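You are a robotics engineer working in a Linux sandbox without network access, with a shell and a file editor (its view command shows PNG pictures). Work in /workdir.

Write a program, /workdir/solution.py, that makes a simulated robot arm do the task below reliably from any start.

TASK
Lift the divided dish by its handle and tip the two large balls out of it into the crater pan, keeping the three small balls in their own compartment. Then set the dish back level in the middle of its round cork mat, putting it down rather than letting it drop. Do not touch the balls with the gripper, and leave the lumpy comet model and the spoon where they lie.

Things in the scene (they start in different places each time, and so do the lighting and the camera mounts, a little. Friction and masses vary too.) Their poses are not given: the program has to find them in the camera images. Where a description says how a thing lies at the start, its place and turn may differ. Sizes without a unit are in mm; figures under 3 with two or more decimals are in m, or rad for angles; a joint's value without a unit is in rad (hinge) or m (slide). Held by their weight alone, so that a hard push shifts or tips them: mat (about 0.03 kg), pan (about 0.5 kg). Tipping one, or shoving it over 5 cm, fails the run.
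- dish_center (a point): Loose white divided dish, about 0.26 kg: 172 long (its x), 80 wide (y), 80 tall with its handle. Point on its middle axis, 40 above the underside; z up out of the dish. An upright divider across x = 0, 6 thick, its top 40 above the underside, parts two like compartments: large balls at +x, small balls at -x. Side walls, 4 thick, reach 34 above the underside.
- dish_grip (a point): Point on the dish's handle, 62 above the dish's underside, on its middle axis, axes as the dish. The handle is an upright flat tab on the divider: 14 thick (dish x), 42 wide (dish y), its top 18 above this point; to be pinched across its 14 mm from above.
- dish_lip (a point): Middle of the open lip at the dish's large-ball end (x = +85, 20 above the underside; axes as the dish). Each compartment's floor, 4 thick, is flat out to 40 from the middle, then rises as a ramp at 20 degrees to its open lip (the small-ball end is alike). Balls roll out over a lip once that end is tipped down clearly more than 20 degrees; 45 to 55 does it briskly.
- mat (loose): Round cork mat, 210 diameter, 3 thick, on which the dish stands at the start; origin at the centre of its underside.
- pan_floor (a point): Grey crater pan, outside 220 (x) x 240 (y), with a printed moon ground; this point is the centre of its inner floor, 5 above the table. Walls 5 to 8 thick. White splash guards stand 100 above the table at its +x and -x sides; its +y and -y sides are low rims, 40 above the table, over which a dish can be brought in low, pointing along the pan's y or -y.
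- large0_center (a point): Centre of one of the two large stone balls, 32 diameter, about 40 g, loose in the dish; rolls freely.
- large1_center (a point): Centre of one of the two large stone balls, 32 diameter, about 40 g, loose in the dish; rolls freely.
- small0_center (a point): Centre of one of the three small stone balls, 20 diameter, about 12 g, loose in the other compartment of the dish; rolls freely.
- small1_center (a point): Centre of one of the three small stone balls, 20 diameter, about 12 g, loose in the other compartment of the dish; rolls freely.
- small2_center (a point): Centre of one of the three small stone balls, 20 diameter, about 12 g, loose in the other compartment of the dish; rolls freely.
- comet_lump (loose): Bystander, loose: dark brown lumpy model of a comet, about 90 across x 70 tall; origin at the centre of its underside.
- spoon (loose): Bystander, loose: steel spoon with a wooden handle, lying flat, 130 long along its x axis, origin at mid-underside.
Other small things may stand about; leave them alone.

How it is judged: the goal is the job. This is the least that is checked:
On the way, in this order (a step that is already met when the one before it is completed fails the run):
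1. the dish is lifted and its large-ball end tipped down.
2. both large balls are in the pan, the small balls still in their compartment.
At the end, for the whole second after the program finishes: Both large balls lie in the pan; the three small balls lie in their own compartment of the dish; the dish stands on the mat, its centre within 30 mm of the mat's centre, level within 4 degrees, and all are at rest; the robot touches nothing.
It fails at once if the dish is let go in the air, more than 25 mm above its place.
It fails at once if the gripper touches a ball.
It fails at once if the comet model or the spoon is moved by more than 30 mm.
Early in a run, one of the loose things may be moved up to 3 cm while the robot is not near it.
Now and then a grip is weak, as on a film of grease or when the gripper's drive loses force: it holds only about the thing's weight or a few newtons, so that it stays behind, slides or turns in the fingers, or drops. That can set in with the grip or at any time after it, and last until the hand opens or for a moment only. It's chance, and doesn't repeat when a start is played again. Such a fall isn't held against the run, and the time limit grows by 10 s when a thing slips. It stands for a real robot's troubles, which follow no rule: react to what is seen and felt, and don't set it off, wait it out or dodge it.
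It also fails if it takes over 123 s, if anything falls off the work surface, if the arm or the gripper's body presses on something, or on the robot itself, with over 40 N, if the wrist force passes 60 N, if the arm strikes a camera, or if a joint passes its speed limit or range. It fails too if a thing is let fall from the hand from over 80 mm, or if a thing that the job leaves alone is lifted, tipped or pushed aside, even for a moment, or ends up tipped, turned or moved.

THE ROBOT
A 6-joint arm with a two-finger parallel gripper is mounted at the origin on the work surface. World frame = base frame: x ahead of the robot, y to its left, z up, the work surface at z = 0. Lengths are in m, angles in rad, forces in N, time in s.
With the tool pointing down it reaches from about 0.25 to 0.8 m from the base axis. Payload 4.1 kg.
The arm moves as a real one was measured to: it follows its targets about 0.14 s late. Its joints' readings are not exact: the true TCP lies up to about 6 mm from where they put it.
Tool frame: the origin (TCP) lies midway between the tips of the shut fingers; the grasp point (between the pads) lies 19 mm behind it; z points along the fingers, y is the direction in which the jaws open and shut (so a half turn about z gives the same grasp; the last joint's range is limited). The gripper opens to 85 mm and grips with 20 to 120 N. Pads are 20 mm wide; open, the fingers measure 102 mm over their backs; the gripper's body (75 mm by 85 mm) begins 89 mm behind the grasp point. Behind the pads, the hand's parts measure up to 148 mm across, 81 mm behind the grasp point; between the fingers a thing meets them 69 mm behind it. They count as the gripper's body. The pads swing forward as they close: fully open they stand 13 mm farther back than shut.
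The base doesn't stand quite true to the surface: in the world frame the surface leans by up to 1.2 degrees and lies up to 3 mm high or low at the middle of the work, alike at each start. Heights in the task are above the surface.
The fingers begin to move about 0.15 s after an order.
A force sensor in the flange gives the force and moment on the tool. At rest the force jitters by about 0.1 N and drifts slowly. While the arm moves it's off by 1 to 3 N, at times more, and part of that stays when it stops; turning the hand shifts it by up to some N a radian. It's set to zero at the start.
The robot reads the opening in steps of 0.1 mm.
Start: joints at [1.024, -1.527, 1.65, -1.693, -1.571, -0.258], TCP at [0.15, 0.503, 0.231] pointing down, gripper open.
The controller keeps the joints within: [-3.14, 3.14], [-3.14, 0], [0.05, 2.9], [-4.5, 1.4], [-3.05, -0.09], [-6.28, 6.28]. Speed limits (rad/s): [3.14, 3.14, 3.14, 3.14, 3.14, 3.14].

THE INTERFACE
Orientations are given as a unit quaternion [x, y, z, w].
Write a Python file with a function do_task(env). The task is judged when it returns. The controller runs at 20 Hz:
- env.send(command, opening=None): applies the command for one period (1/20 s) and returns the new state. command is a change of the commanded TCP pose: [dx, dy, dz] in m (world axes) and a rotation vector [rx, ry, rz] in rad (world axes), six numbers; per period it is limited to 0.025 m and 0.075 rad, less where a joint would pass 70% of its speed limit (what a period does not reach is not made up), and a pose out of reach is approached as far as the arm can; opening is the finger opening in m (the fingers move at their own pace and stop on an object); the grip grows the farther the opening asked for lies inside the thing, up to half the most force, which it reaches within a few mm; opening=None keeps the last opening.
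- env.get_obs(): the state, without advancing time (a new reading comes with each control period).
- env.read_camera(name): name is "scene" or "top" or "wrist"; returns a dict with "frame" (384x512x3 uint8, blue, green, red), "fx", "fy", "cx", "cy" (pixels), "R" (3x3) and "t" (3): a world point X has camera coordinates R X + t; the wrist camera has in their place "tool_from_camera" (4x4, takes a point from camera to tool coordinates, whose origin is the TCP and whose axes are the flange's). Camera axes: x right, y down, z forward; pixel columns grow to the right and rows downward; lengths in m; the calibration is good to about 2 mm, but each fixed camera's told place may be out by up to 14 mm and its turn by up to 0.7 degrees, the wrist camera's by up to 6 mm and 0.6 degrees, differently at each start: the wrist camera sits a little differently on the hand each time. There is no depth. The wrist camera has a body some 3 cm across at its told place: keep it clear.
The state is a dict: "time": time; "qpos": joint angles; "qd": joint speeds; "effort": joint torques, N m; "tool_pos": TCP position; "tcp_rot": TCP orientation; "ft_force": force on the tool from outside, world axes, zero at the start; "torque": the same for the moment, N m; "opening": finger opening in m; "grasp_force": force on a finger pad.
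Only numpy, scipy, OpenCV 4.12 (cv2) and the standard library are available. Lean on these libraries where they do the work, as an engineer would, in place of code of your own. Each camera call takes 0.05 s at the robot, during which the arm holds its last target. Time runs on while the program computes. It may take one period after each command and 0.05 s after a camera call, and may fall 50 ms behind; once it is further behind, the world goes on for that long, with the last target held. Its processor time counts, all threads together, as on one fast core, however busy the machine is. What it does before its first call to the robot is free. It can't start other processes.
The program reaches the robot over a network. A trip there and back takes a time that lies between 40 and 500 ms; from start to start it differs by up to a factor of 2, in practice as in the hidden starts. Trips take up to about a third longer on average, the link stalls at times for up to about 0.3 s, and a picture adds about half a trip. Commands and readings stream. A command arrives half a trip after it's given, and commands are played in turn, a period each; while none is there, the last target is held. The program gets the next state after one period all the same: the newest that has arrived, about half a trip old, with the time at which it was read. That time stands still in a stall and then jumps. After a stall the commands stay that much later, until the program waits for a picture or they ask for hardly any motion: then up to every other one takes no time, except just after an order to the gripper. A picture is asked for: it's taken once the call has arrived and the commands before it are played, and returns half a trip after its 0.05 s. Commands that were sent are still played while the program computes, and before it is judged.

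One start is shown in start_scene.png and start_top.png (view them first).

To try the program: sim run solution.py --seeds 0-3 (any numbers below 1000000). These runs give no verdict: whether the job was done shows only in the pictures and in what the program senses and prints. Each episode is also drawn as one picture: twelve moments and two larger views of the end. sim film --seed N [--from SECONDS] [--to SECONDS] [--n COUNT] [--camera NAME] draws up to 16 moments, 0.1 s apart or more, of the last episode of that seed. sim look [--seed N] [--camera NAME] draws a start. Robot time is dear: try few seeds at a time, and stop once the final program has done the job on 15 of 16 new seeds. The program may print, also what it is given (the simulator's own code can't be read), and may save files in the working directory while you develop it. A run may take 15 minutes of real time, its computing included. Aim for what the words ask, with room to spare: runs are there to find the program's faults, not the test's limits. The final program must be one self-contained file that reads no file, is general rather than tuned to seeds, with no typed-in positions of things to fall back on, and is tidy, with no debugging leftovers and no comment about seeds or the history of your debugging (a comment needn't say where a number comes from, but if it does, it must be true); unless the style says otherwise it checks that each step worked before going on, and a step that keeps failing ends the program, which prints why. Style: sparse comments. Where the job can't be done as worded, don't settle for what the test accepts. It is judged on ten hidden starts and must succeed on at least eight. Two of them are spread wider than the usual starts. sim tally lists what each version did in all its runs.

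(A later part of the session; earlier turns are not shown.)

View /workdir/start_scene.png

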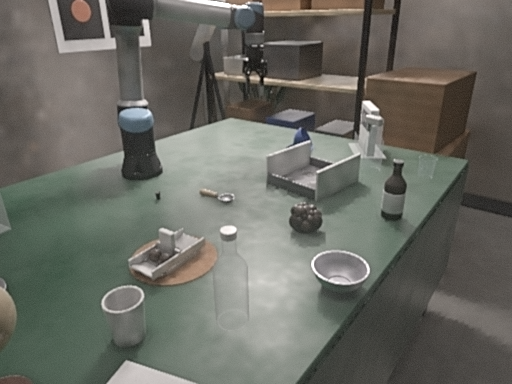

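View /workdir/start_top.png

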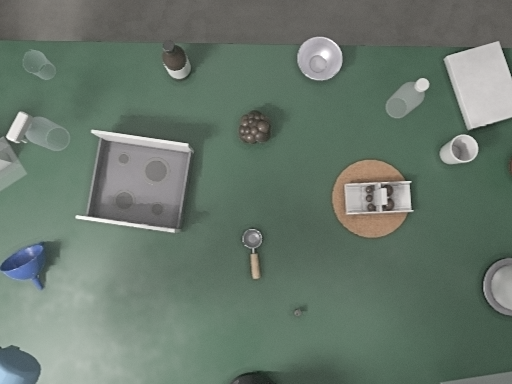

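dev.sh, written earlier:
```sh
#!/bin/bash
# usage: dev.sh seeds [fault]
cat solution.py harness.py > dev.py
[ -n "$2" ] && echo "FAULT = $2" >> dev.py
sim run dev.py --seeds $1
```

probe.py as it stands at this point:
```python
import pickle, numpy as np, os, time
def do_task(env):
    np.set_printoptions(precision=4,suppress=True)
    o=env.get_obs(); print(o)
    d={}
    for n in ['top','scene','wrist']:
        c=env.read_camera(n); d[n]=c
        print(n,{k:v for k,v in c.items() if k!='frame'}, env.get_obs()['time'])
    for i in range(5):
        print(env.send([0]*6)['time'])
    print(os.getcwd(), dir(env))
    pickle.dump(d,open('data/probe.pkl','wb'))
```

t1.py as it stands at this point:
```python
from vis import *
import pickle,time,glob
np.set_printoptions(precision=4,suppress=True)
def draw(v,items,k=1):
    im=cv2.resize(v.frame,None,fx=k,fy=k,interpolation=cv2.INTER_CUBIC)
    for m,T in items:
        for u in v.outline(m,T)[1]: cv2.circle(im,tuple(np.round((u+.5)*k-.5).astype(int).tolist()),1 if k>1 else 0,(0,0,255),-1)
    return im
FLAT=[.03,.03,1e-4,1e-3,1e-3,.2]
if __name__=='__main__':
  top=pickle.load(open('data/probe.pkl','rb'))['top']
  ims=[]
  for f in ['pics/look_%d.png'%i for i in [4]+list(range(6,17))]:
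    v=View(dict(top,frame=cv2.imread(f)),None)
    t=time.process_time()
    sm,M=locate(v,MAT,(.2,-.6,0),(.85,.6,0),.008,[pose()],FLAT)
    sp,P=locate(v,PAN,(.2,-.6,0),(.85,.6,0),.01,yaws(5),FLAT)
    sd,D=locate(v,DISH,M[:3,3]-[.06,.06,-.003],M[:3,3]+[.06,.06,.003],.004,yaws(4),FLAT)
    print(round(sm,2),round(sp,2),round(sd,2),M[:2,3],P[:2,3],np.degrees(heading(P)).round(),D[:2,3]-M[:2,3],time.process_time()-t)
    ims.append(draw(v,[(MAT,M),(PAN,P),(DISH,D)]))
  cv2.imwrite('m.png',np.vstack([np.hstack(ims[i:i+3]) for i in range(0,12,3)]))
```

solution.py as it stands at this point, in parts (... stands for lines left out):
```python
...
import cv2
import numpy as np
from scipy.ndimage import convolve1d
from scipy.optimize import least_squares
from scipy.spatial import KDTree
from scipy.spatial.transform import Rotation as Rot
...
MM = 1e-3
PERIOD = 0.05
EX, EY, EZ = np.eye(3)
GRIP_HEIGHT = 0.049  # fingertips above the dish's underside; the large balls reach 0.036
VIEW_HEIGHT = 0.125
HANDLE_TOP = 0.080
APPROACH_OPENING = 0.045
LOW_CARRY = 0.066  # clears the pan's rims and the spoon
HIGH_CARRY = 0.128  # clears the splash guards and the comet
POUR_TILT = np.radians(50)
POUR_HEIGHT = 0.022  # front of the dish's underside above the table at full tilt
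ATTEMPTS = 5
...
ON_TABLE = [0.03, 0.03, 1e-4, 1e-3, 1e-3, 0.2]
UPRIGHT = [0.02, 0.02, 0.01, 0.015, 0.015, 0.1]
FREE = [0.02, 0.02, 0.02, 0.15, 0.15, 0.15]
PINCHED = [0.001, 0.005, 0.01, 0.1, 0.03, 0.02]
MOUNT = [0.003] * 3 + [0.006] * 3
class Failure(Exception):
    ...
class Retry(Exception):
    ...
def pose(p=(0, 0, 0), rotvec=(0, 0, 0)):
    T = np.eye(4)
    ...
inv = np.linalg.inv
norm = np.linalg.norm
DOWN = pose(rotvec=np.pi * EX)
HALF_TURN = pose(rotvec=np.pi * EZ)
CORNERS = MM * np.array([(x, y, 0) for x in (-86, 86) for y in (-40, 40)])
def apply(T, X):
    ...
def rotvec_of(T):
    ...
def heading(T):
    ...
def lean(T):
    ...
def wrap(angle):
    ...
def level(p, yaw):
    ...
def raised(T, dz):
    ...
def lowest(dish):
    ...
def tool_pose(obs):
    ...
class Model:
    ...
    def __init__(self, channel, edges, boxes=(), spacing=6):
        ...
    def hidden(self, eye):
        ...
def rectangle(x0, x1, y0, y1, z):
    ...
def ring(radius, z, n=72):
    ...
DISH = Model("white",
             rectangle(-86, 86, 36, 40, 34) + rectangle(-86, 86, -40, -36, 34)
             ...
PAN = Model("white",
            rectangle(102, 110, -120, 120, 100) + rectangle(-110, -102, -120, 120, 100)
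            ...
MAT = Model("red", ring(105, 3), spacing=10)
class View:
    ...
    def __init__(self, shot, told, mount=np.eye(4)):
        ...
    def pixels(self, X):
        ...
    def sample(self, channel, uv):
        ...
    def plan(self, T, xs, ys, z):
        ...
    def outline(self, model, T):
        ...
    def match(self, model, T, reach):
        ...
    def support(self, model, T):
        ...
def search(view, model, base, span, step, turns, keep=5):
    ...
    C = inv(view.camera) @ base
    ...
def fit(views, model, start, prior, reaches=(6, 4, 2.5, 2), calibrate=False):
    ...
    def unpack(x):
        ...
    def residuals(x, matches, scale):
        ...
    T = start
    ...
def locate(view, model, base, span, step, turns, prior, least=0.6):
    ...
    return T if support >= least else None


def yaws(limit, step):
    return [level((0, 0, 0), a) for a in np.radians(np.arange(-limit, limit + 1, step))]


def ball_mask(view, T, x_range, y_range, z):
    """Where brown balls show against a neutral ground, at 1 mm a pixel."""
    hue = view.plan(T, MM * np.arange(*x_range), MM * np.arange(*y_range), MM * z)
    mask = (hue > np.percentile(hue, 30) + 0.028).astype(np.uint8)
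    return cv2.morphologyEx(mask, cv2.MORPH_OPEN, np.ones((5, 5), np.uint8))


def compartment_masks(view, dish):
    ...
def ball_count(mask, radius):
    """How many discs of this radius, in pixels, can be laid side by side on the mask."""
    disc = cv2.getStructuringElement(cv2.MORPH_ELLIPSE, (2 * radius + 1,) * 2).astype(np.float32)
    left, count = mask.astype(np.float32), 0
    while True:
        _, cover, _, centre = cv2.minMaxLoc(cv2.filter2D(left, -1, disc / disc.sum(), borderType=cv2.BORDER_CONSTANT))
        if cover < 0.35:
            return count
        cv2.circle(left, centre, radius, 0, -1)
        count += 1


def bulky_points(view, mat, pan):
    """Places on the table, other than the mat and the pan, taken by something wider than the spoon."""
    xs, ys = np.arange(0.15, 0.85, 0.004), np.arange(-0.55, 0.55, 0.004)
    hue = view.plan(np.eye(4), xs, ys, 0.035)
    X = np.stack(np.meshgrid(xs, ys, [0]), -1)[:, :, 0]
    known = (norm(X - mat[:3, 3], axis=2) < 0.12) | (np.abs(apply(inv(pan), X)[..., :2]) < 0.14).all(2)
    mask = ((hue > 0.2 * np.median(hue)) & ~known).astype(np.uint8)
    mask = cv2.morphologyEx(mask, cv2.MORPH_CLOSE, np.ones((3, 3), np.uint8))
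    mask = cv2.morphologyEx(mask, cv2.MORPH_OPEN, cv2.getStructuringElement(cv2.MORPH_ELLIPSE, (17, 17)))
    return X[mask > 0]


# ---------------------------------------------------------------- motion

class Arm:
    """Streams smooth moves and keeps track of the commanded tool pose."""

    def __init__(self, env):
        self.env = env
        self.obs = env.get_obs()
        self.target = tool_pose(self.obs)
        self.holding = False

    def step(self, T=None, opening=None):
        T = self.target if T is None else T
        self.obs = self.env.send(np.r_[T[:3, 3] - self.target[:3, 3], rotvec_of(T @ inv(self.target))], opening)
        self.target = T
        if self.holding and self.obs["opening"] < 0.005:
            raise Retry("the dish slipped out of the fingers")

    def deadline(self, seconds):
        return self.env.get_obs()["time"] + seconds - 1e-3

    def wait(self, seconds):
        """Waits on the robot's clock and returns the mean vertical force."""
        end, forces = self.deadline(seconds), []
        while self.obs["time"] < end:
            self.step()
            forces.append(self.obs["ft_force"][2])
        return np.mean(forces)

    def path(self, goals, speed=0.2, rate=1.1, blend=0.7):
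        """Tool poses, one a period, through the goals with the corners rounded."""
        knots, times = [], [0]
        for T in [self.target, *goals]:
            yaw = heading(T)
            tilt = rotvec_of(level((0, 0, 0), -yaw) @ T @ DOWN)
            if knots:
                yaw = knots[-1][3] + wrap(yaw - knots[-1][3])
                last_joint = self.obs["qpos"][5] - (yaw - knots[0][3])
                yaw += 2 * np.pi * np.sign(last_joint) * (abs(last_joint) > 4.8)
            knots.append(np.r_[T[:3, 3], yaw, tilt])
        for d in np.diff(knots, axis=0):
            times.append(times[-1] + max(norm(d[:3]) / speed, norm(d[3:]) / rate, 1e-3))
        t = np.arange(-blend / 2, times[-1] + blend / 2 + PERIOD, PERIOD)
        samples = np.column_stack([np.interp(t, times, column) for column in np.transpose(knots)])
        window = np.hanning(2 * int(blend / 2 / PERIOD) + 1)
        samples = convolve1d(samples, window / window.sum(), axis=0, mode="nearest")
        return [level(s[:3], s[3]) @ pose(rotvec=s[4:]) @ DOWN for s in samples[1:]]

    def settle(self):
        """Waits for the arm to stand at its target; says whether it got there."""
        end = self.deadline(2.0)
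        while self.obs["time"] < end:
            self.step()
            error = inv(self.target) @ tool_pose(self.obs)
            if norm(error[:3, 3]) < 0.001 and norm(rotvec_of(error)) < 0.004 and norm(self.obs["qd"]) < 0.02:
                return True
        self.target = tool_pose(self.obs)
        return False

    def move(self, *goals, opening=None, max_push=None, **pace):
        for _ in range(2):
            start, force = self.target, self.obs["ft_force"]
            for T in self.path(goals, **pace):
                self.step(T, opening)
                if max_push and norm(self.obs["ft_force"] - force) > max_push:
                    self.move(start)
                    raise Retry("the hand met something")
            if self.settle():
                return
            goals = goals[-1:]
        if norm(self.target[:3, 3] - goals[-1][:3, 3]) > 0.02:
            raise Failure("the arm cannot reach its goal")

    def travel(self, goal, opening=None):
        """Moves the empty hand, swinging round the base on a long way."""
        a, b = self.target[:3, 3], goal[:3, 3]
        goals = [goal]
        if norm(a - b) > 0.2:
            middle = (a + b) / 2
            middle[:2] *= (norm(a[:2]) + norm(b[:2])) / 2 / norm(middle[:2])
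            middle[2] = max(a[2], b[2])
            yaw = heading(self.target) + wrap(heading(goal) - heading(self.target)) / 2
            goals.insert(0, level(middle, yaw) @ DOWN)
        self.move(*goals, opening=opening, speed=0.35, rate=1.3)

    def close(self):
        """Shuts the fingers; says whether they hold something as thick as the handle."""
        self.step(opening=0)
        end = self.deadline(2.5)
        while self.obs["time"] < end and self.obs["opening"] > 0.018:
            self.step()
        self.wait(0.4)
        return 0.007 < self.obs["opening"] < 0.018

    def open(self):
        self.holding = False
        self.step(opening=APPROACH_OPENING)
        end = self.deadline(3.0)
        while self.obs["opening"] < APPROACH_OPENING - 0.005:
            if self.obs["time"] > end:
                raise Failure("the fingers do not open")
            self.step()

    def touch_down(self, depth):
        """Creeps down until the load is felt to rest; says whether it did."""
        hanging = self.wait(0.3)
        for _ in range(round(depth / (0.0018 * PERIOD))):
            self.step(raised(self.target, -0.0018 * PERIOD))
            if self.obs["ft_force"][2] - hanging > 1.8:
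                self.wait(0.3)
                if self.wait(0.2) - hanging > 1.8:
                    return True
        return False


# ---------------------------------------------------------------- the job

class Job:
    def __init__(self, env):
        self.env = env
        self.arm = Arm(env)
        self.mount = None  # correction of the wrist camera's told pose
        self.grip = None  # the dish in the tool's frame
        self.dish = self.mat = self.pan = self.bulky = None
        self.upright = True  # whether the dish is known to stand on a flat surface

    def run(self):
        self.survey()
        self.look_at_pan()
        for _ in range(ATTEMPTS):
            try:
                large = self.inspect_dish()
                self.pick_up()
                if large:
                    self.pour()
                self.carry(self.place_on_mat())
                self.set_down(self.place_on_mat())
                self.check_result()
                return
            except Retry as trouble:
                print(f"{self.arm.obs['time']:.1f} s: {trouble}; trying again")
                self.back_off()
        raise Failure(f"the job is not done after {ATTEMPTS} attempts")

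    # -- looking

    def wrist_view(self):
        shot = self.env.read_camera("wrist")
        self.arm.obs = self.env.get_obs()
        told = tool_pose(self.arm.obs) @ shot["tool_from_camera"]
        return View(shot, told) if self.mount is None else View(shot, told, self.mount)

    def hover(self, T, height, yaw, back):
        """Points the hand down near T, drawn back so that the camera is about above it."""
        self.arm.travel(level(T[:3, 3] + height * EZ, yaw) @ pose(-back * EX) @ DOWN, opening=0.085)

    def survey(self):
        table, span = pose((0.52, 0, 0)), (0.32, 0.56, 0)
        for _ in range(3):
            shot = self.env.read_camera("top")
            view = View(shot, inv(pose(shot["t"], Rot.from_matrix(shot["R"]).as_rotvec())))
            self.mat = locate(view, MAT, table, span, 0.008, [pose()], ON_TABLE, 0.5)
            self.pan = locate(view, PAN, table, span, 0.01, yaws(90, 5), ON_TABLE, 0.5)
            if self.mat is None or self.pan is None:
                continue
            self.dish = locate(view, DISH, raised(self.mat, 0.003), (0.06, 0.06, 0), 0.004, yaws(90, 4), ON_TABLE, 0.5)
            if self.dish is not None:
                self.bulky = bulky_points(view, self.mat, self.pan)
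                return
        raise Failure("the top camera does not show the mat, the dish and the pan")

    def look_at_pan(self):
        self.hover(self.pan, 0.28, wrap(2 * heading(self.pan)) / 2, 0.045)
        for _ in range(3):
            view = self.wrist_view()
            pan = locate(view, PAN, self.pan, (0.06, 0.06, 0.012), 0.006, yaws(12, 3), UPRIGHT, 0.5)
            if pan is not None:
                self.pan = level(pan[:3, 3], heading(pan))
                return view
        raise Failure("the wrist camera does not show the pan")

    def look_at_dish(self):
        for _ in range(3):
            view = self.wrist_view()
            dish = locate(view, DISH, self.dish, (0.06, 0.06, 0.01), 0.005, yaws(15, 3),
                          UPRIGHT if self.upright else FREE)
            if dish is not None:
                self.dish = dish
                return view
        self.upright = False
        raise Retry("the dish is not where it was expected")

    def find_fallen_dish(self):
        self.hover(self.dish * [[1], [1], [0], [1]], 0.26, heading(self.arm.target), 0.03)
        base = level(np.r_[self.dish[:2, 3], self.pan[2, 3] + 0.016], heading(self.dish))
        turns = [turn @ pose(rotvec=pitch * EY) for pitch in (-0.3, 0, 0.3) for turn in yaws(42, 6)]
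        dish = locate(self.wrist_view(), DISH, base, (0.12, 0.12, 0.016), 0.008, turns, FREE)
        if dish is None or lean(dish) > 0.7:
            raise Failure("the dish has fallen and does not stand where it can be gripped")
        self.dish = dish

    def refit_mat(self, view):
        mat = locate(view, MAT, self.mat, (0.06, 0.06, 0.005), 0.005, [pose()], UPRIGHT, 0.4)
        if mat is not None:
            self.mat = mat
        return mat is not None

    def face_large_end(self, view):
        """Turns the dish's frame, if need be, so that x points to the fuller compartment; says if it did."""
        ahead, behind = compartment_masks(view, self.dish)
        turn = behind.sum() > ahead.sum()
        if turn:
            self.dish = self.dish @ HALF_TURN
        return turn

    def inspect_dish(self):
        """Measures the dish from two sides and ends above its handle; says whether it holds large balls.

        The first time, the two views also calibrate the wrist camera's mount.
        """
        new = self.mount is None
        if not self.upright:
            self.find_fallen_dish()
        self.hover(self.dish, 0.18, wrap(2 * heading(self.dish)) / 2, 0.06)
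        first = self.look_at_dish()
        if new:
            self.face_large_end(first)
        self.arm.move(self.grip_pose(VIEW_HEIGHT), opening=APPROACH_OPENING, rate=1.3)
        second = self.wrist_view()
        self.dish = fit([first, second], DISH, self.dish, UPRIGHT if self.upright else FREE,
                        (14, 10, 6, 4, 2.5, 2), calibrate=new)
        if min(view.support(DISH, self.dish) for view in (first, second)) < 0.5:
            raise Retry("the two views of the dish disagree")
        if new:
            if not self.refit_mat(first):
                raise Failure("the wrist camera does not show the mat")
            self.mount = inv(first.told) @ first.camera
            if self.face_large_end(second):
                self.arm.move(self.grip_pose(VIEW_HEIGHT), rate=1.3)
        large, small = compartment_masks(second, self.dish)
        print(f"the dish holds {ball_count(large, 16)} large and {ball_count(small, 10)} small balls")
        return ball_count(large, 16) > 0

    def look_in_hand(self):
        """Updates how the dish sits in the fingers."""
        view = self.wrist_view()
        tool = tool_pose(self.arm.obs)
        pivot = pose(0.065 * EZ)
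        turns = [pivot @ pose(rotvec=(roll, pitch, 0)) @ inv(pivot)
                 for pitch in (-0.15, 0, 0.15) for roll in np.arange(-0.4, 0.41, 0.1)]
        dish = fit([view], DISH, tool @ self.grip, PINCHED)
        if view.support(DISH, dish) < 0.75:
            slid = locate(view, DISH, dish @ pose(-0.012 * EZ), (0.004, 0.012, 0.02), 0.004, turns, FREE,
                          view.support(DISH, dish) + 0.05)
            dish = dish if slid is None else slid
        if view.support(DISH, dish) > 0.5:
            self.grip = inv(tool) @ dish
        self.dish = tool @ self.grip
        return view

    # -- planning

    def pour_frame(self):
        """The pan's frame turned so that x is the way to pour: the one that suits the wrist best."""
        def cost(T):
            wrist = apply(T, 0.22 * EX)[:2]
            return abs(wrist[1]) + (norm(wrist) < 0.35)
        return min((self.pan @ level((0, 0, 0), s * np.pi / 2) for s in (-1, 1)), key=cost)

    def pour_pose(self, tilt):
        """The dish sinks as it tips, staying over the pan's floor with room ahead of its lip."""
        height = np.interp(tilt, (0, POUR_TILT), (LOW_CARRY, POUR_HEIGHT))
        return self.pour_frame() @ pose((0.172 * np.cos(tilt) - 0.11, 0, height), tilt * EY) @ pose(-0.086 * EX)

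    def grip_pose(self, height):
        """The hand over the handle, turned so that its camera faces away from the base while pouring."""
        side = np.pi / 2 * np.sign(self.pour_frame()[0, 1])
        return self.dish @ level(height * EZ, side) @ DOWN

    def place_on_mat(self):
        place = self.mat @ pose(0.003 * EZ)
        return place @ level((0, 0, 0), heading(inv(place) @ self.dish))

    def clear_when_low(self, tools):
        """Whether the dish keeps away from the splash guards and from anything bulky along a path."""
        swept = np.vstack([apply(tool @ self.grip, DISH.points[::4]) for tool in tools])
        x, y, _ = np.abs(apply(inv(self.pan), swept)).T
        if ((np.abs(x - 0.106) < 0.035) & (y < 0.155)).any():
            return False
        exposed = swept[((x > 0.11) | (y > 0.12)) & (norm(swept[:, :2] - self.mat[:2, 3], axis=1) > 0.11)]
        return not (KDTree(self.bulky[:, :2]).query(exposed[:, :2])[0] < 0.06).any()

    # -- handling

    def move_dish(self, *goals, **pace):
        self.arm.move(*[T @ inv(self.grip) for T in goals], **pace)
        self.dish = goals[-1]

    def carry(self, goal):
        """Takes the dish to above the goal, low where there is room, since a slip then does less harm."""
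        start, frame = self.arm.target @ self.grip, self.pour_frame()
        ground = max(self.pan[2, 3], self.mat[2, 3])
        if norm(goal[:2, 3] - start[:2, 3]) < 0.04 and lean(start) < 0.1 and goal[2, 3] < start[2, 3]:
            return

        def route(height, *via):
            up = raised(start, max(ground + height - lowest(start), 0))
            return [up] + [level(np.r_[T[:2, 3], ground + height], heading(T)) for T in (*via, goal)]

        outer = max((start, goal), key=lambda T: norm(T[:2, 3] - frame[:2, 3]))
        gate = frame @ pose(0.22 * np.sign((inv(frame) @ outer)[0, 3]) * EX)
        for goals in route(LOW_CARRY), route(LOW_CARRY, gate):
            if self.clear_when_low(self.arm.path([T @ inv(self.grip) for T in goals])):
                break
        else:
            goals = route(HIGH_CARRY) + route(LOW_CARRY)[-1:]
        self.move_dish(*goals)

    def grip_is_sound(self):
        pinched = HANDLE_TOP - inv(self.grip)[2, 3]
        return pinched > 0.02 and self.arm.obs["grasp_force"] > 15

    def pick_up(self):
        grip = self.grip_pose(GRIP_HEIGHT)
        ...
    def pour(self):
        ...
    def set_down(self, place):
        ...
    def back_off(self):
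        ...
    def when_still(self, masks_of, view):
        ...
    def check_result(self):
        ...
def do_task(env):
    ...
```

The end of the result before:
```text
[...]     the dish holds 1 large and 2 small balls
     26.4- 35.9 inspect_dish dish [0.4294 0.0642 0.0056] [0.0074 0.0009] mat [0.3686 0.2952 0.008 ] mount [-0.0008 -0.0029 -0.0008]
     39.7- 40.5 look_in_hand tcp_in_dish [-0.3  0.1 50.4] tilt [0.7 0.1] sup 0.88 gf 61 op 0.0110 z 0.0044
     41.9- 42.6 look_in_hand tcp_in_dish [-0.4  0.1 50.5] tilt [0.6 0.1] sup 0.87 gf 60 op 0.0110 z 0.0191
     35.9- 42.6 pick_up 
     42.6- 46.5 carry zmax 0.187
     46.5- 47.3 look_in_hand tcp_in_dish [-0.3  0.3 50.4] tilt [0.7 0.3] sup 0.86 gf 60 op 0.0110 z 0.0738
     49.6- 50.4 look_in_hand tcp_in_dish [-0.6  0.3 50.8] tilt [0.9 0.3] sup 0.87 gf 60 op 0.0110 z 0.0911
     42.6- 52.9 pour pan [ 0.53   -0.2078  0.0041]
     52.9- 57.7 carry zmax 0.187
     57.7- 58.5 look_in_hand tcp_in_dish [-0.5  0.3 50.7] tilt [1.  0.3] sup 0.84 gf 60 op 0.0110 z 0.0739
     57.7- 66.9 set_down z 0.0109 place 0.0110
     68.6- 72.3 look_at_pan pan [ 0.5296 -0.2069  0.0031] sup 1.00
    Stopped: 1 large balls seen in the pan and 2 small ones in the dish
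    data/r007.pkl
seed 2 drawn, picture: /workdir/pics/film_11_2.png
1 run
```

```bash
cd /workdir; sim film --seed 2 --from 22.2 --to 23.7 --n 16; python - <<'E'
import pickle,cv2,numpy as np
rows=[]
for r,idx in ((6,[6,7,8,9]),(7,[6,7,8,9])):
    s,l=pickle.load(open(f'data/r00{r}.pkl','rb'))
    rows.append(np.hstack([s[i]['frame'] for i in idx]))
cv2.imwrite('m.png',np.vstack(rows))
E
cp $(ls -t pics/*.png | head -1) m2.png
```

View /workdir/m.png

View /workdir/m2.png

```text
picture: /workdir/pics/part_1_2.png
```

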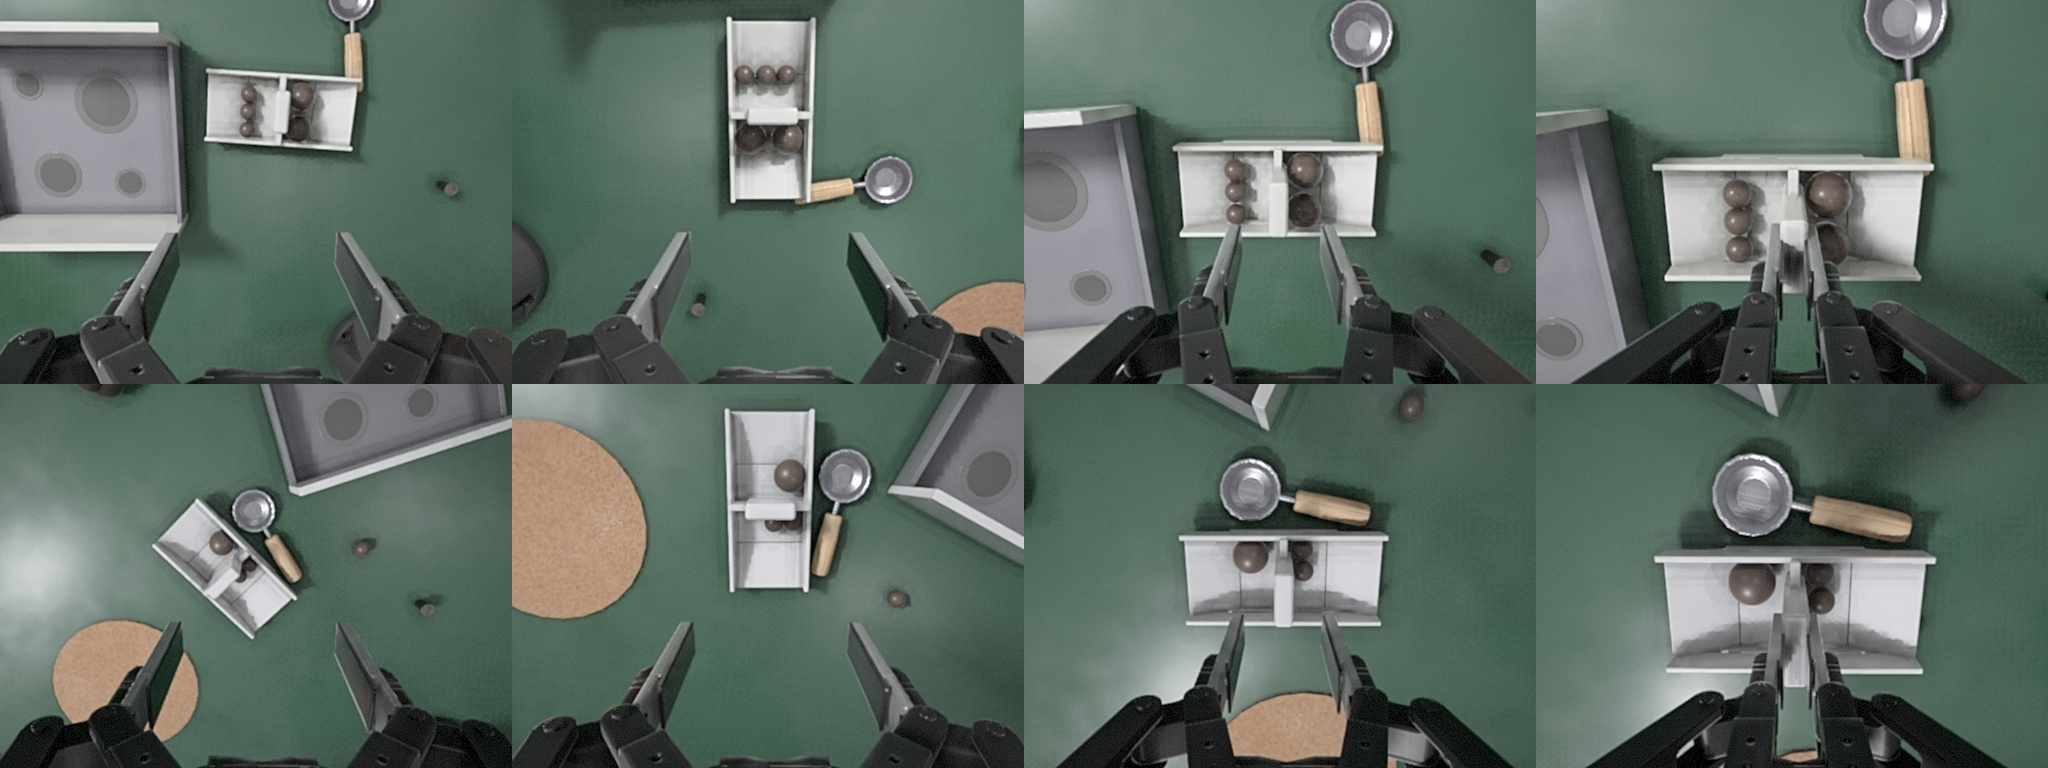

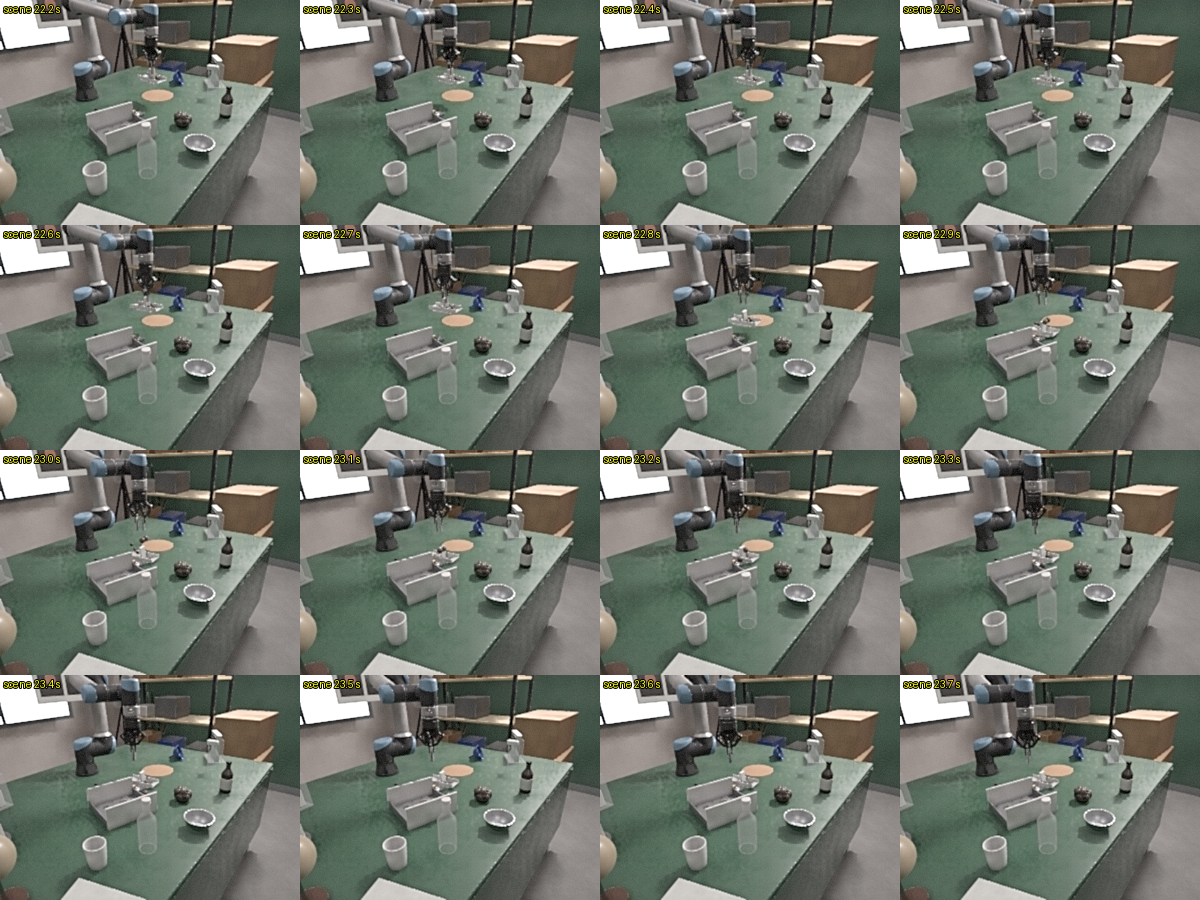

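```bash
cd /workdir; python - <<'E'
s=open('solution.py').read()
def rep(a,b):
    global s
    assert s.count(a)==1,a
    s=s.replace(a,b)
a=s.index('    def clear_when_low'); b=s.index('    # -- handling')
s=s[:a]+'''    def clear_when_low(self, goals):
        """Whether the dish keeps away from the splash guards and from anything bulky on a route."""
        tools = self.arm.path([T @ inv(self.grip) for T in goals])
        swept = np.vstack([apply(tool @ self.grip, DISH.points[::4]) for tool in tools[::2]])
        x, y, _ = np.abs(apply(inv(self.pan), swept)).T
        if (np.hypot(x - 0.106, np.maximum(y - 0.12, 0)) < 0.037).any():
            return False
        exposed = swept[((x > 0.11) | (y > 0.12)) & (norm(swept[:, :2] - self.mat[:2, 3], axis=1) > 0.11)]
        return not (KDTree(self.bulky[:, :2]).query(exposed[:, :2])[0] < 0.045).any()

    def plan_route(self, start, goal):
        """Dish poses to above the goal: low if there is room, since a slip then does less harm."""
        ground = max(self.pan[2, 3], self.mat[2, 3])

        def route(height, *via):
            up = raised(start, max(ground + height - lowest(start), 0))
            return [up] + [level(np.r_[T[:2, 3], ground + height], heading(T)) for T in (*via, goal)]

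        frame = self.pour_frame()
        outer = max((start, goal), key=lambda T: norm(T[:2, 3] - frame[:2, 3]))
        side = np.sign((inv(frame) @ outer)[0, 3])
        gates = [[frame @ level((side * x, y, 0), turn)]
                 for turn in (0, -0.45, 0.45) for y in (0, -0.03, 0.03) for x in (0.22, 0.16)]
        for via in [[]] + gates:
            if self.clear_when_low(route(LOW_CARRY, *via)):
                return route(LOW_CARRY, *via)
        return route(HIGH_CARRY) + route(LOW_CARRY)[-1:]

'''+s[b:]
a=s.index('    def carry'); b=s.index('    def grip_is_sound')
s=s[:a]+'''    def carry(self, goal):
        start = self.arm.target @ self.grip
        above = norm(goal[:2, 3] - start[:2, 3]) < 0.04 and goal[2, 3] < start[2, 3] and lean(start) < 0.1
        if not above:
            self.move_dish(*self.plan_route(start, goal))

'''+s[b:]
open('solution.py','w').write(s)
E
cat > t7.py <<'E'
from solution import *
import pickle,time
top=pickle.load(open('data/probe.pkl','rb'))['top']
class Env:
    def __init__(s,f): s.f=f
    def get_obs(s): return dict(tool_pos=np.array([.15,.5,.23]),tcp_rot=[.8,.6,0,0],qpos=np.zeros(6),time=0)
    def read_camera(s,n): return dict(top,frame=s.f)
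ims=[]
for f in ['pics/look_%d.png'%i for i in [4]+list(range(6,17))]:
    im=cv2.imread(f); j=Job(Env(im.copy())); j.survey()
    v=View(top,inv(pose(top["t"], Rot.from_matrix(top["R"]).as_rotvec())))
    px=lambda X:v.pixels(apply(inv(v.camera),X)).round().astype(np.int32)
    for u in px(j.bulky+[0,0,.035]): cv2.circle(im,tuple(u.tolist()),0,(255,0,255),-1)
    out=[]
    for k in range(2):
        j.dish=j.dish@HALF_TURN
        T=j.grip_pose(.05); j.grip=inv(T)@j.dish; j.arm.target=T
        t=time.process_time(); g=j.plan_route(j.dish,j.pour_pose(0)); out.append((len(g),round(max(x[2,3] for x in g),3),round(time.process_time()-t,2)))
        if k:
          for P in j.arm.path([x@inv(j.grip) for x in g])[::8]: cv2.polylines(im,[px(apply(P@j.grip,CORNERS[[0,1,3,2]]))],True,(0,255,255))
    j.dish=j.pour_pose(0); j.arm.target=j.dish@inv(j.grip); g=j.plan_route(j.dish,j.place_on_mat()); out.append((len(g),round(max(x[2,3] for x in g),3)))
    print([tuple(map(float,o)) for o in out]); ims.append(im)
cv2.imwrite('m.png',np.vstack([np.hstack(ims[i:i+3]) for i in range(0,12,3)]))
E
OPENBLAS_NUM_THREADS=1 python t7.py
```

View /workdir/m.png

```text
[(2.0, 0.066, 0.0), (3.0, 0.066, 0.01), (3.0, 0.066)]
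[(3.0, 0.066, 0.01), (3.0, 0.066, 0.0), (3.0, 0.066)]
[(3.0, 0.066, 0.02), (3.0, 0.066, 0.04), (3.0, 0.066)]
[(3.0, 0.066, 0.01), (3.0, 0.066, 0.01), (3.0, 0.066)]
[(3.0, 0.066, 0.01), (3.0, 0.066, 0.01), (2.0, 0.066)]
[(3.0, 0.066, 0.01), (3.0, 0.066, 0.01), (2.0, 0.066)]
[(3.0, 0.066, 0.01), (3.0, 0.066, 0.01), (2.0, 0.066)]
[(2.0, 0.066, 0.01), (3.0, 0.066, 0.01), (3.0, 0.066)]
[(3.0, 0.066, 0.01), (3.0, 0.066, 0.01), (3.0, 0.066)]
[(3.0, 0.128, 0.08), (3.0, 0.066, 0.03), (3.0, 0.066)]
[(3.0, 0.066, 0.01), (3.0, 0.066, 0.01), (3.0, 0.066)]
[(3.0, 0.066, 0.01), (3.0, 0.066, 0.01), (2.0, 0.066)]
```

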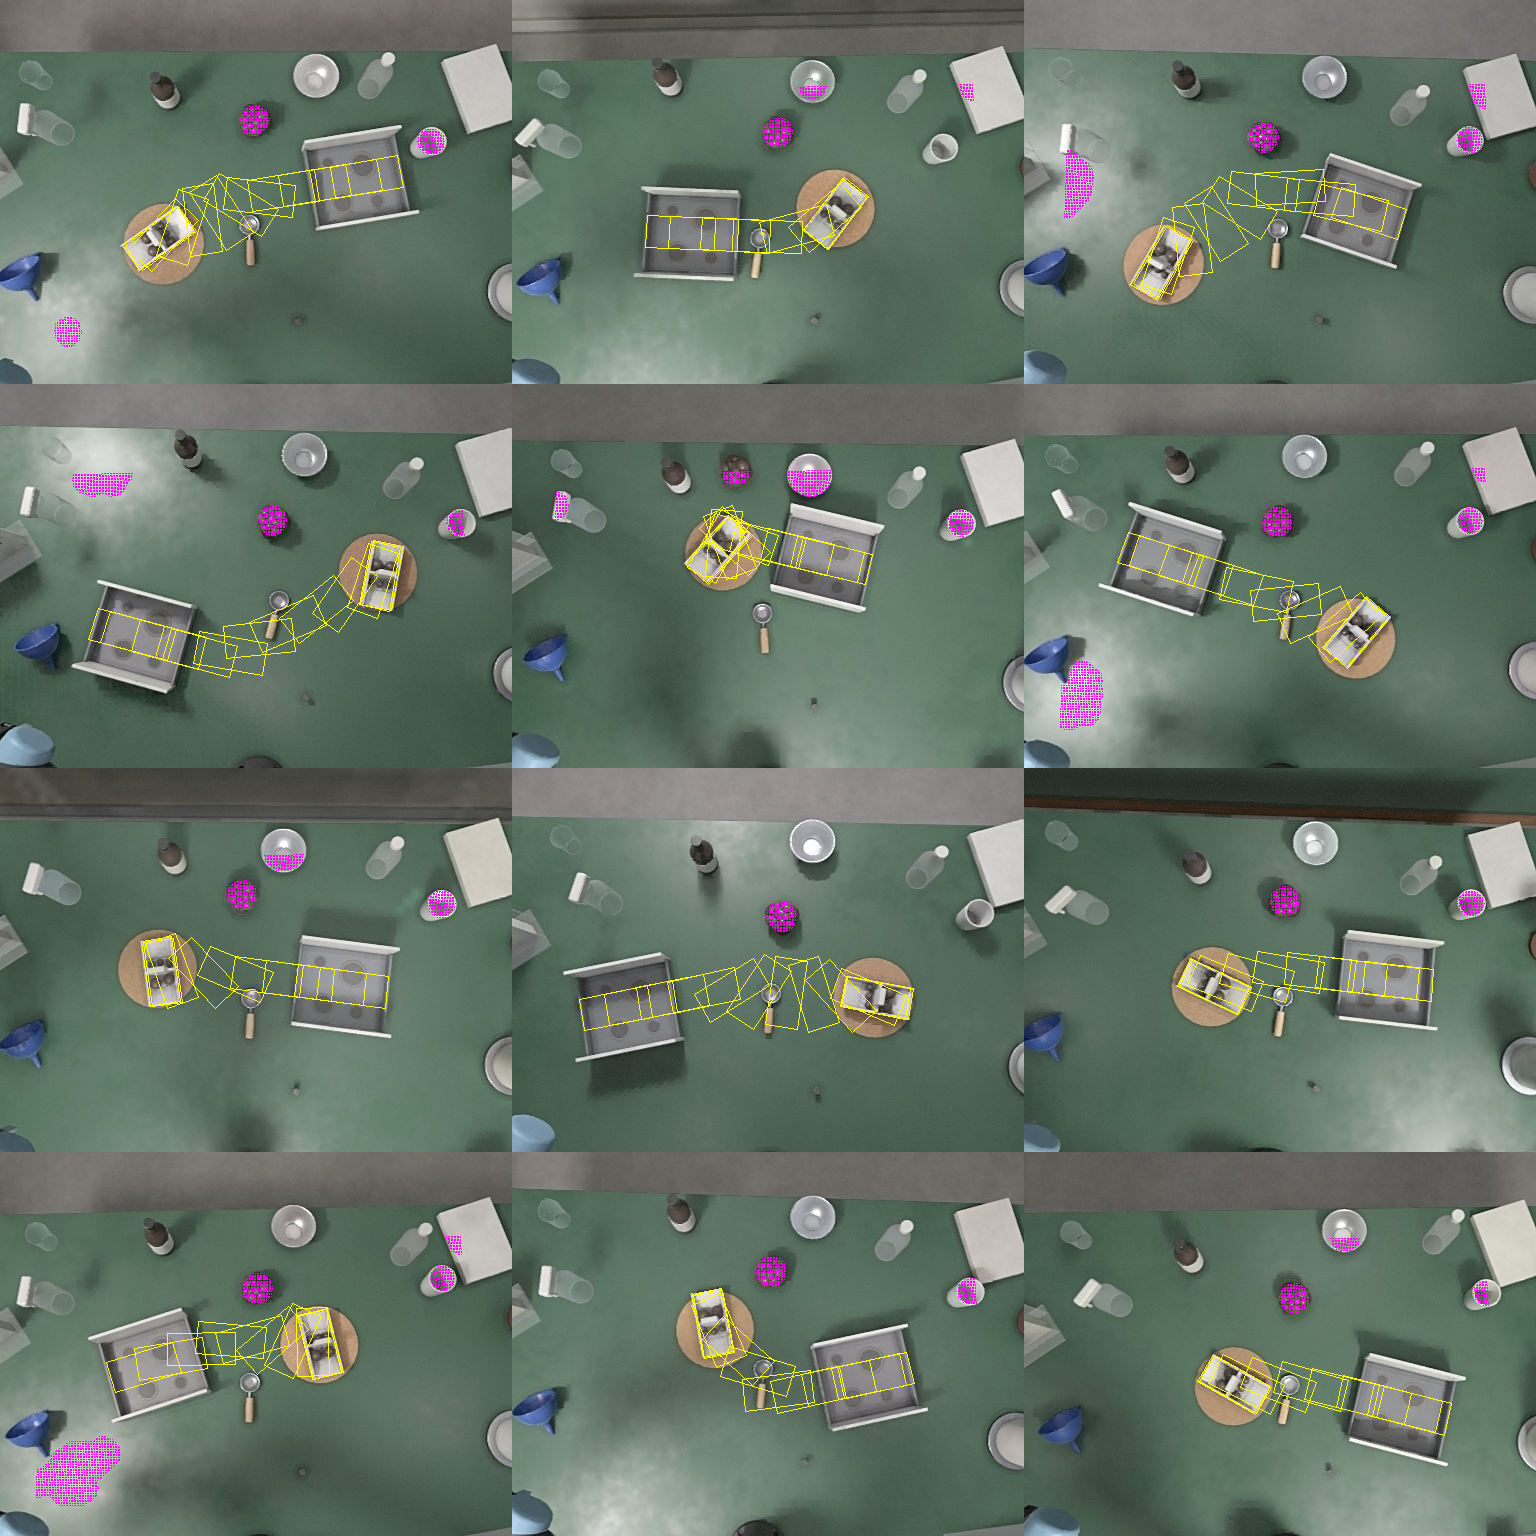

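```bash
cd /workdir; python - <<'E'
s=open('solution.py').read()
def rep(a,b):
    global s
    assert s.count(a)==1,a
    s=s.replace(a,b)
a=s.index('    mask = ((hue > 0.2 * np.median'); b=s.index('# ---------------------------------------------------------------- motion')
s=s[:a]+'''    taken = np.zeros(hue.shape, bool)
    for least_hue, width in ((0.2 * np.median(hue), 17), (0.03, 11)):  # wide and not green, or brown
        mask = cv2.morphologyEx(((hue > least_hue) & ~known).astype(np.uint8), cv2.MORPH_CLOSE, disc(5))
        taken |= cv2.morphologyEx(mask, cv2.MORPH_OPEN, disc(width)) > 0
    return X[taken]


'''+s[b:]
rep('def ball_mask(','''def disc(width):
    return cv2.getStructuringElement(cv2.MORPH_ELLIPSE, (width, width))


def ball_mask(''')
rep('''    disc = cv2.getStructuringElement(cv2.MORPH_ELLIPSE, (2 * radius + 1,) * 2).astype(np.float32)
''','''    kernel = disc(2 * radius + 1) / disc(2 * radius + 1).sum()
''')
rep("disc / disc.sum(), borderType","kernel, borderType")
rep('''        swept = np.vstack''','''        if min(norm(tool[:2, 3]) for tool in tools) < 0.28:
            return False
        swept = np.vstack''')
rep("keeps away from the splash guards and from anything bulky on a route","keeps away from the base, the splash guards and anything bulky on a route")
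open('solution.py','w').write(s)
E
OPENBLAS_NUM_THREADS=1 python t7.py; python -c "
from scipy.spatial import KDTree;import numpy as np
print(KDTree(np.zeros((0,2))).query(np.ones((2,2)))[0],KDTree(np.ones((3,2))).query(np.ones((0,2)))[0])"
./dev.sh 5 "('pick_up',70,0.0165,999)"; ./dev.sh 6 "('pour',30,0.03,8)"; ./dev.sh 7 "('carry',30,0.0138,999)"
```

```text
[(2.0, 0.066, 0.01), (3.0, 0.066, 0.01), (3.0, 0.066)]
[(3.0, 0.066, 0.01), (3.0, 0.066, 0.01), (3.0, 0.066)]
[(3.0, 0.066, 0.03), (3.0, 0.066, 0.06), (3.0, 0.066)]
[(3.0, 0.066, 0.01), (3.0, 0.066, 0.01), (3.0, 0.066)]
[(3.0, 0.066, 0.01), (3.0, 0.066, 0.01), (2.0, 0.066)]
[(3.0, 0.066, 0.01), (3.0, 0.066, 0.01), (2.0, 0.066)]
[(3.0, 0.066, 0.01), (3.0, 0.066, 0.01), (2.0, 0.066)]
[(2.0, 0.066, 0.01), (3.0, 0.066, 0.01), (3.0, 0.066)]
[(3.0, 0.066, 0.01), (3.0, 0.066, 0.01), (3.0, 0.066)]
[(3.0, 0.128, 0.08), (3.0, 0.066, 0.03), (3.0, 0.066)]
[(3.0, 0.066, 0.02), (3.0, 0.066, 0.01), (3.0, 0.066)]
[(3.0, 0.066, 0.01), (3.0, 0.066, 0.01), (2.0, 0.066)]
[inf inf] []
seed 5: ran (61.88 s, 2.02 s of it while the program computed)
  peaks (forces smoothed over 0.04 s; joint_speed as a share of its limit): {'wrist_N': 8.32, 'joint_speed': 0.41}
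  printed:
      0.0-  0.0 survey mat [ 0.3879 -0.2017 -0.    ] pan [0.596  0.2848 0.    ] -0.33 bulky 1579
      0.0-  4.3 look_at_pan pan [0.6007 0.2835 0.0067] sup 0.98
    the dish holds 2 large and 3 small balls
      4.3- 10.7 inspect_dish dish [ 0.4075 -0.2066  0.0043] [ 0.0074 -0.0055] mat [ 0.3917 -0.2056  0.0008] mount [-0.0016  0.005   0.0014]
     14.1- 14.7 look_in_hand tcp_in_dish [ 0.4  0.2 50. ] tilt [0.3 0.4] sup 0.88 gf 61 op 0.0111 z 0.0035
    INJECT 14.8083
     15.9- 16.5 look_in_hand tcp_in_dish [ 1.7  0.1 64.9] tilt [ 0.3 -0.4] sup 0.90 gf 0 op 0.0165 z 0.0036
     16.5- 17.1 look_in_hand tcp_in_dish [ 1.7  0.1 64.9] tilt [ 0.2 -0.4] sup 0.90 gf 0 op 0.0165 z 0.0036
     16.5- 19.3 set_down z 0.0036 place 0.0035
    19.3 s: the dish slid in the fingers as it was lifted; trying again
     19.3- 20.6 back_off 
    the dish holds 2 large and 3 small balls
     20.6- 26.6 inspect_dish dish [ 0.4066 -0.2059  0.0047] [ 0.011  -0.0031] mat [ 0.3917 -0.2056  0.0008] mount [-0.0016  0.005   0.0014]
     29.9- 30.4 look_in_hand tcp_in_dish [ 0.4  0.2 50.3] tilt [0.2 0.4] sup 0.89 gf 61 op 0.0111 z 0.0036
     31.6- 32.1 look_in_hand tcp_in_dish [ 0.3  0.2 50.4] tilt [0.  0.4] sup 0.88 gf 59 op 0.0111 z 0.0183
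     26.6- 32.1 pick_up 
     32.1- 36.4 carry zmax 0.124
     36.4- 36.9 look_in_hand tcp_in_dish [ 0.1  0.4 50.6] tilt [-0.1  0.5] sup 0.82 gf 59 op 0.0111 z 0.0721
     39.5- 40.0 look_in_hand tcp_in_dish [ 0.2  0.3 50.2] tilt [0.1 0.1] sup 0.73 gf 60 op 0.0111 z 0.0941
     32.1- 42.6 pour pan [0.5723 0.3023 0.0067]
     42.6- 46.5 carry zmax 0.123
     46.5- 47.1 look_in_hand tcp_in_dish [ 0.2  0.3 50.5] tilt [0.2 0.3] sup 0.85 gf 60 op 0.0111 z 0.0721
     46.5- 55.1 set_down z 0.0039 place 0.0038
     56.3- 59.8 look_at_pan pan [0.569  0.3011 0.0074] sup 0.99
    Done: 2 large balls seen in the pan and 3 small ones in the dish, which stands 1 mm from the mat's centre
     55.1- 60.4 check_result 
    data/r008.pkl
seed 5 drawn, picture: /workdir/pics/film_12_5.png
1 run
seed 6: ran (70.98 s, 2.1 s of it while the program computed)
  peaks (forces smoothed over 0.04 s; joint_speed as a share of its limit): {'wrist_N': 5.25, 'joint_speed': 0.43}
  printed:
      0.0-  0.0 survey mat [0.54 0.25 0.  ] pan [ 0.4983 -0.237   0.    ] -0.11 bulky 909
      0.0-  5.6 look_at_pan pan [ 0.5249 -0.2382  0.0061] sup 0.94
    the dish holds 2 large and 3 small balls
      5.6- 12.4 inspect_dish dish [0.5388 0.2404 0.0145] [ 0.0117 -0.0101] mat [0.548  0.2556 0.0098] mount [-0.0019  0.0008  0.0002]
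     16.1- 16.7 look_in_hand tcp_in_dish [-0.3 -0.2 50.2] tilt [ 0.1 -0. ] sup 0.79 gf 62 op 0.0105 z 0.0136
     18.1- 18.7 look_in_hand tcp_in_dish [-0.3 -0.2 50.1] tilt [ 0.1 -0.1] sup 0.83 gf 61 op 0.0105 z 0.0282
     12.4- 18.7 pick_up 
     18.7- 23.2 carry zmax 0.126
     23.2- 23.9 look_in_hand tcp_in_dish [ 0.  -0.2 50.2] tilt [0.1 0.1] sup 0.88 gf 61 op 0.0105 z 0.0754
    INJECT 23.9833
    25.1 s: the dish slipped out of the fingers; trying again
     25.1- 28.6 back_off 
     28.6- 31.1 find_fallen_dish dish [ 0.5195 -0.2612  0.0119] [ 0.0201 -0.012 ] mat [0.548  0.2556 0.0098] mount [-0.0019  0.0008  0.0002]
    the dish holds 2 large and 3 small balls
     28.6- 38.1 inspect_dish dish [ 0.5201 -0.262   0.0121] [ 0.0144 -0.0078] mat [0.548  0.2556 0.0098] mount [-0.0019  0.0008  0.0002]
     41.6- 42.3 look_in_hand tcp_in_dish [ 0.6 -0.4 50.8] tilt [0.1 1.1] sup 0.90 gf 62 op 0.0103 z 0.0105
     43.6- 44.3 look_in_hand tcp_in_dish [ 0.7 -0.3 50.6] tilt [-0.2  1.1] sup 0.88 gf 61 op 0.0103 z 0.0254
     38.1- 44.3 pick_up 
     44.3- 45.9 carry zmax 0.126
     45.9- 46.6 look_in_hand tcp_in_dish [ 0.7 -0.3 50.6] tilt [-0.2  1.1] sup 0.85 gf 61 op 0.0103 z 0.0753
     49.0- 49.7 look_in_hand tcp_in_dish [ 0.5 -0.3 50.4] tilt [-0.2  1.5] sup 0.79 gf 61 op 0.0103 z 0.0931
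     44.3- 52.2 pour pan [ 0.5276 -0.2352  0.0061]
     52.2- 56.0 carry zmax 0.126
     56.0- 56.6 look_in_hand tcp_in_dish [ 0.4 -0.2 50.8] tilt [-0.1  1.2] sup 0.88 gf 61 op 0.0103 z 0.0751
     56.0- 63.6 set_down z 0.0147 place 0.0128
     65.2- 68.5 look_at_pan pan [ 0.525  -0.2344  0.0089] sup 0.88
    Stopped: 2 large balls seen in the pan and 2 small ones in the dish
    data/r009.pkl
seed 6 drawn, picture: /workdir/pics/film_13_6.png
1 run
seed 7: ran (79.73 s, 1.84 s of it while the program computed)
  peaks (forces smoothed over 0.04 s; joint_speed as a share of its limit): {'wrist_N': 9.09, 'joint_speed': 0.44}
  printed:
      0.0-  0.0 survey mat [ 0.4728 -0.2653 -0.    ] pan [0.4264 0.3708 0.    ] 0.23 bulky 581
      0.0-  4.3 look_at_pan pan [0.4308 0.3761 0.0137] sup 0.90
    the dish holds 2 large and 3 small balls
      4.3- 12.2 inspect_dish dish [ 0.4733 -0.2701  0.0067] [ 0.0087 -0.003 ] mat [ 0.4751 -0.2652  0.0019] mount [0.0004 0.0002 0.0001]
     16.0- 16.8 look_in_hand tcp_in_dish [ 0.9 -0.1 50.1] tilt [ 0.5 -0.1] sup 0.84 gf 61 op 0.0109 z 0.0058
     18.1- 18.8 look_in_hand tcp_in_dish [ 0.9 -0.1 50. ] tilt [ 0.3 -0.2] sup 0.83 gf 60 op 0.0109 z 0.0206
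     12.2- 18.8 pick_up 
    INJECT 20.25
     18.8- 23.8 carry zmax 0.130
     23.8- 24.5 look_in_hand tcp_in_dish [ 0.4 -0.1 49.7] tilt [0.1 0. ] sup 0.84 gf 3 op 0.0138 z 0.0795
     24.5- 25.3 look_in_hand tcp_in_dish [ 0.4 -0.1 49.7] tilt [0.1 0.1] sup 0.83 gf 3 op 0.0138 z 0.0795
     24.5- 35.1 set_down z 0.0159 place 0.0187
    35.1 s: the grip weakened on the way to the pan; trying again
     35.1- 36.5 back_off 
    the dish holds 2 large and 3 small balls
     36.5- 43.2 inspect_dish dish [0.4173 0.3712 0.0149] [ 0.0114 -0.0232] mat [ 0.4751 -0.2652  0.0019] mount [0.0004 0.0002 0.0001]
     46.9- 47.6 look_in_hand tcp_in_dish [ 0.5 -0.9 48.7] tilt [ 0.6 -0.7] sup 0.88 gf 60 op 0.0110 z 0.0154
     49.1- 49.9 look_in_hand tcp_in_dish [ 0.5 -1.  48.5] tilt [ 0.1 -0.5] sup 0.89 gf 60 op 0.0110 z 0.0303
     43.2- 49.9 pick_up 
     49.9- 51.5 carry zmax 0.128
     51.5- 52.3 look_in_hand tcp_in_dish [ 0.6 -1.  48.5] tilt [ 0.2 -0.5] sup 0.84 gf 60 op 0.0110 z 0.0792
     54.7- 55.4 look_in_hand tcp_in_dish [ 0.5 -1.  48.3] tilt [-0.  -0.7] sup 0.76 gf 60 op 0.0110 z 0.1011
     49.9- 58.1 pour pan [0.4187 0.3707 0.0137]
     58.1- 62.7 carry zmax 0.128
     62.7- 63.5 look_in_hand tcp_in_dish [ 0.6 -1.  48.6] tilt [ 0.6 -0.6] sup 0.81 gf 60 op 0.0110 z 0.0790
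     62.7- 71.5 set_down z 0.0054 place 0.0049
     73.2- 77.2 look_at_pan pan [0.4175 0.3682 0.014 ] sup 0.89
    Done: 2 large balls seen in the pan and 3 small ones in the dish, which stands 1 mm from the mat's centre
     71.5- 78.1 check_result 
    data/r010.pkl
seed 7 drawn, picture: /workdir/pics/film_14_7.png
1 run
```

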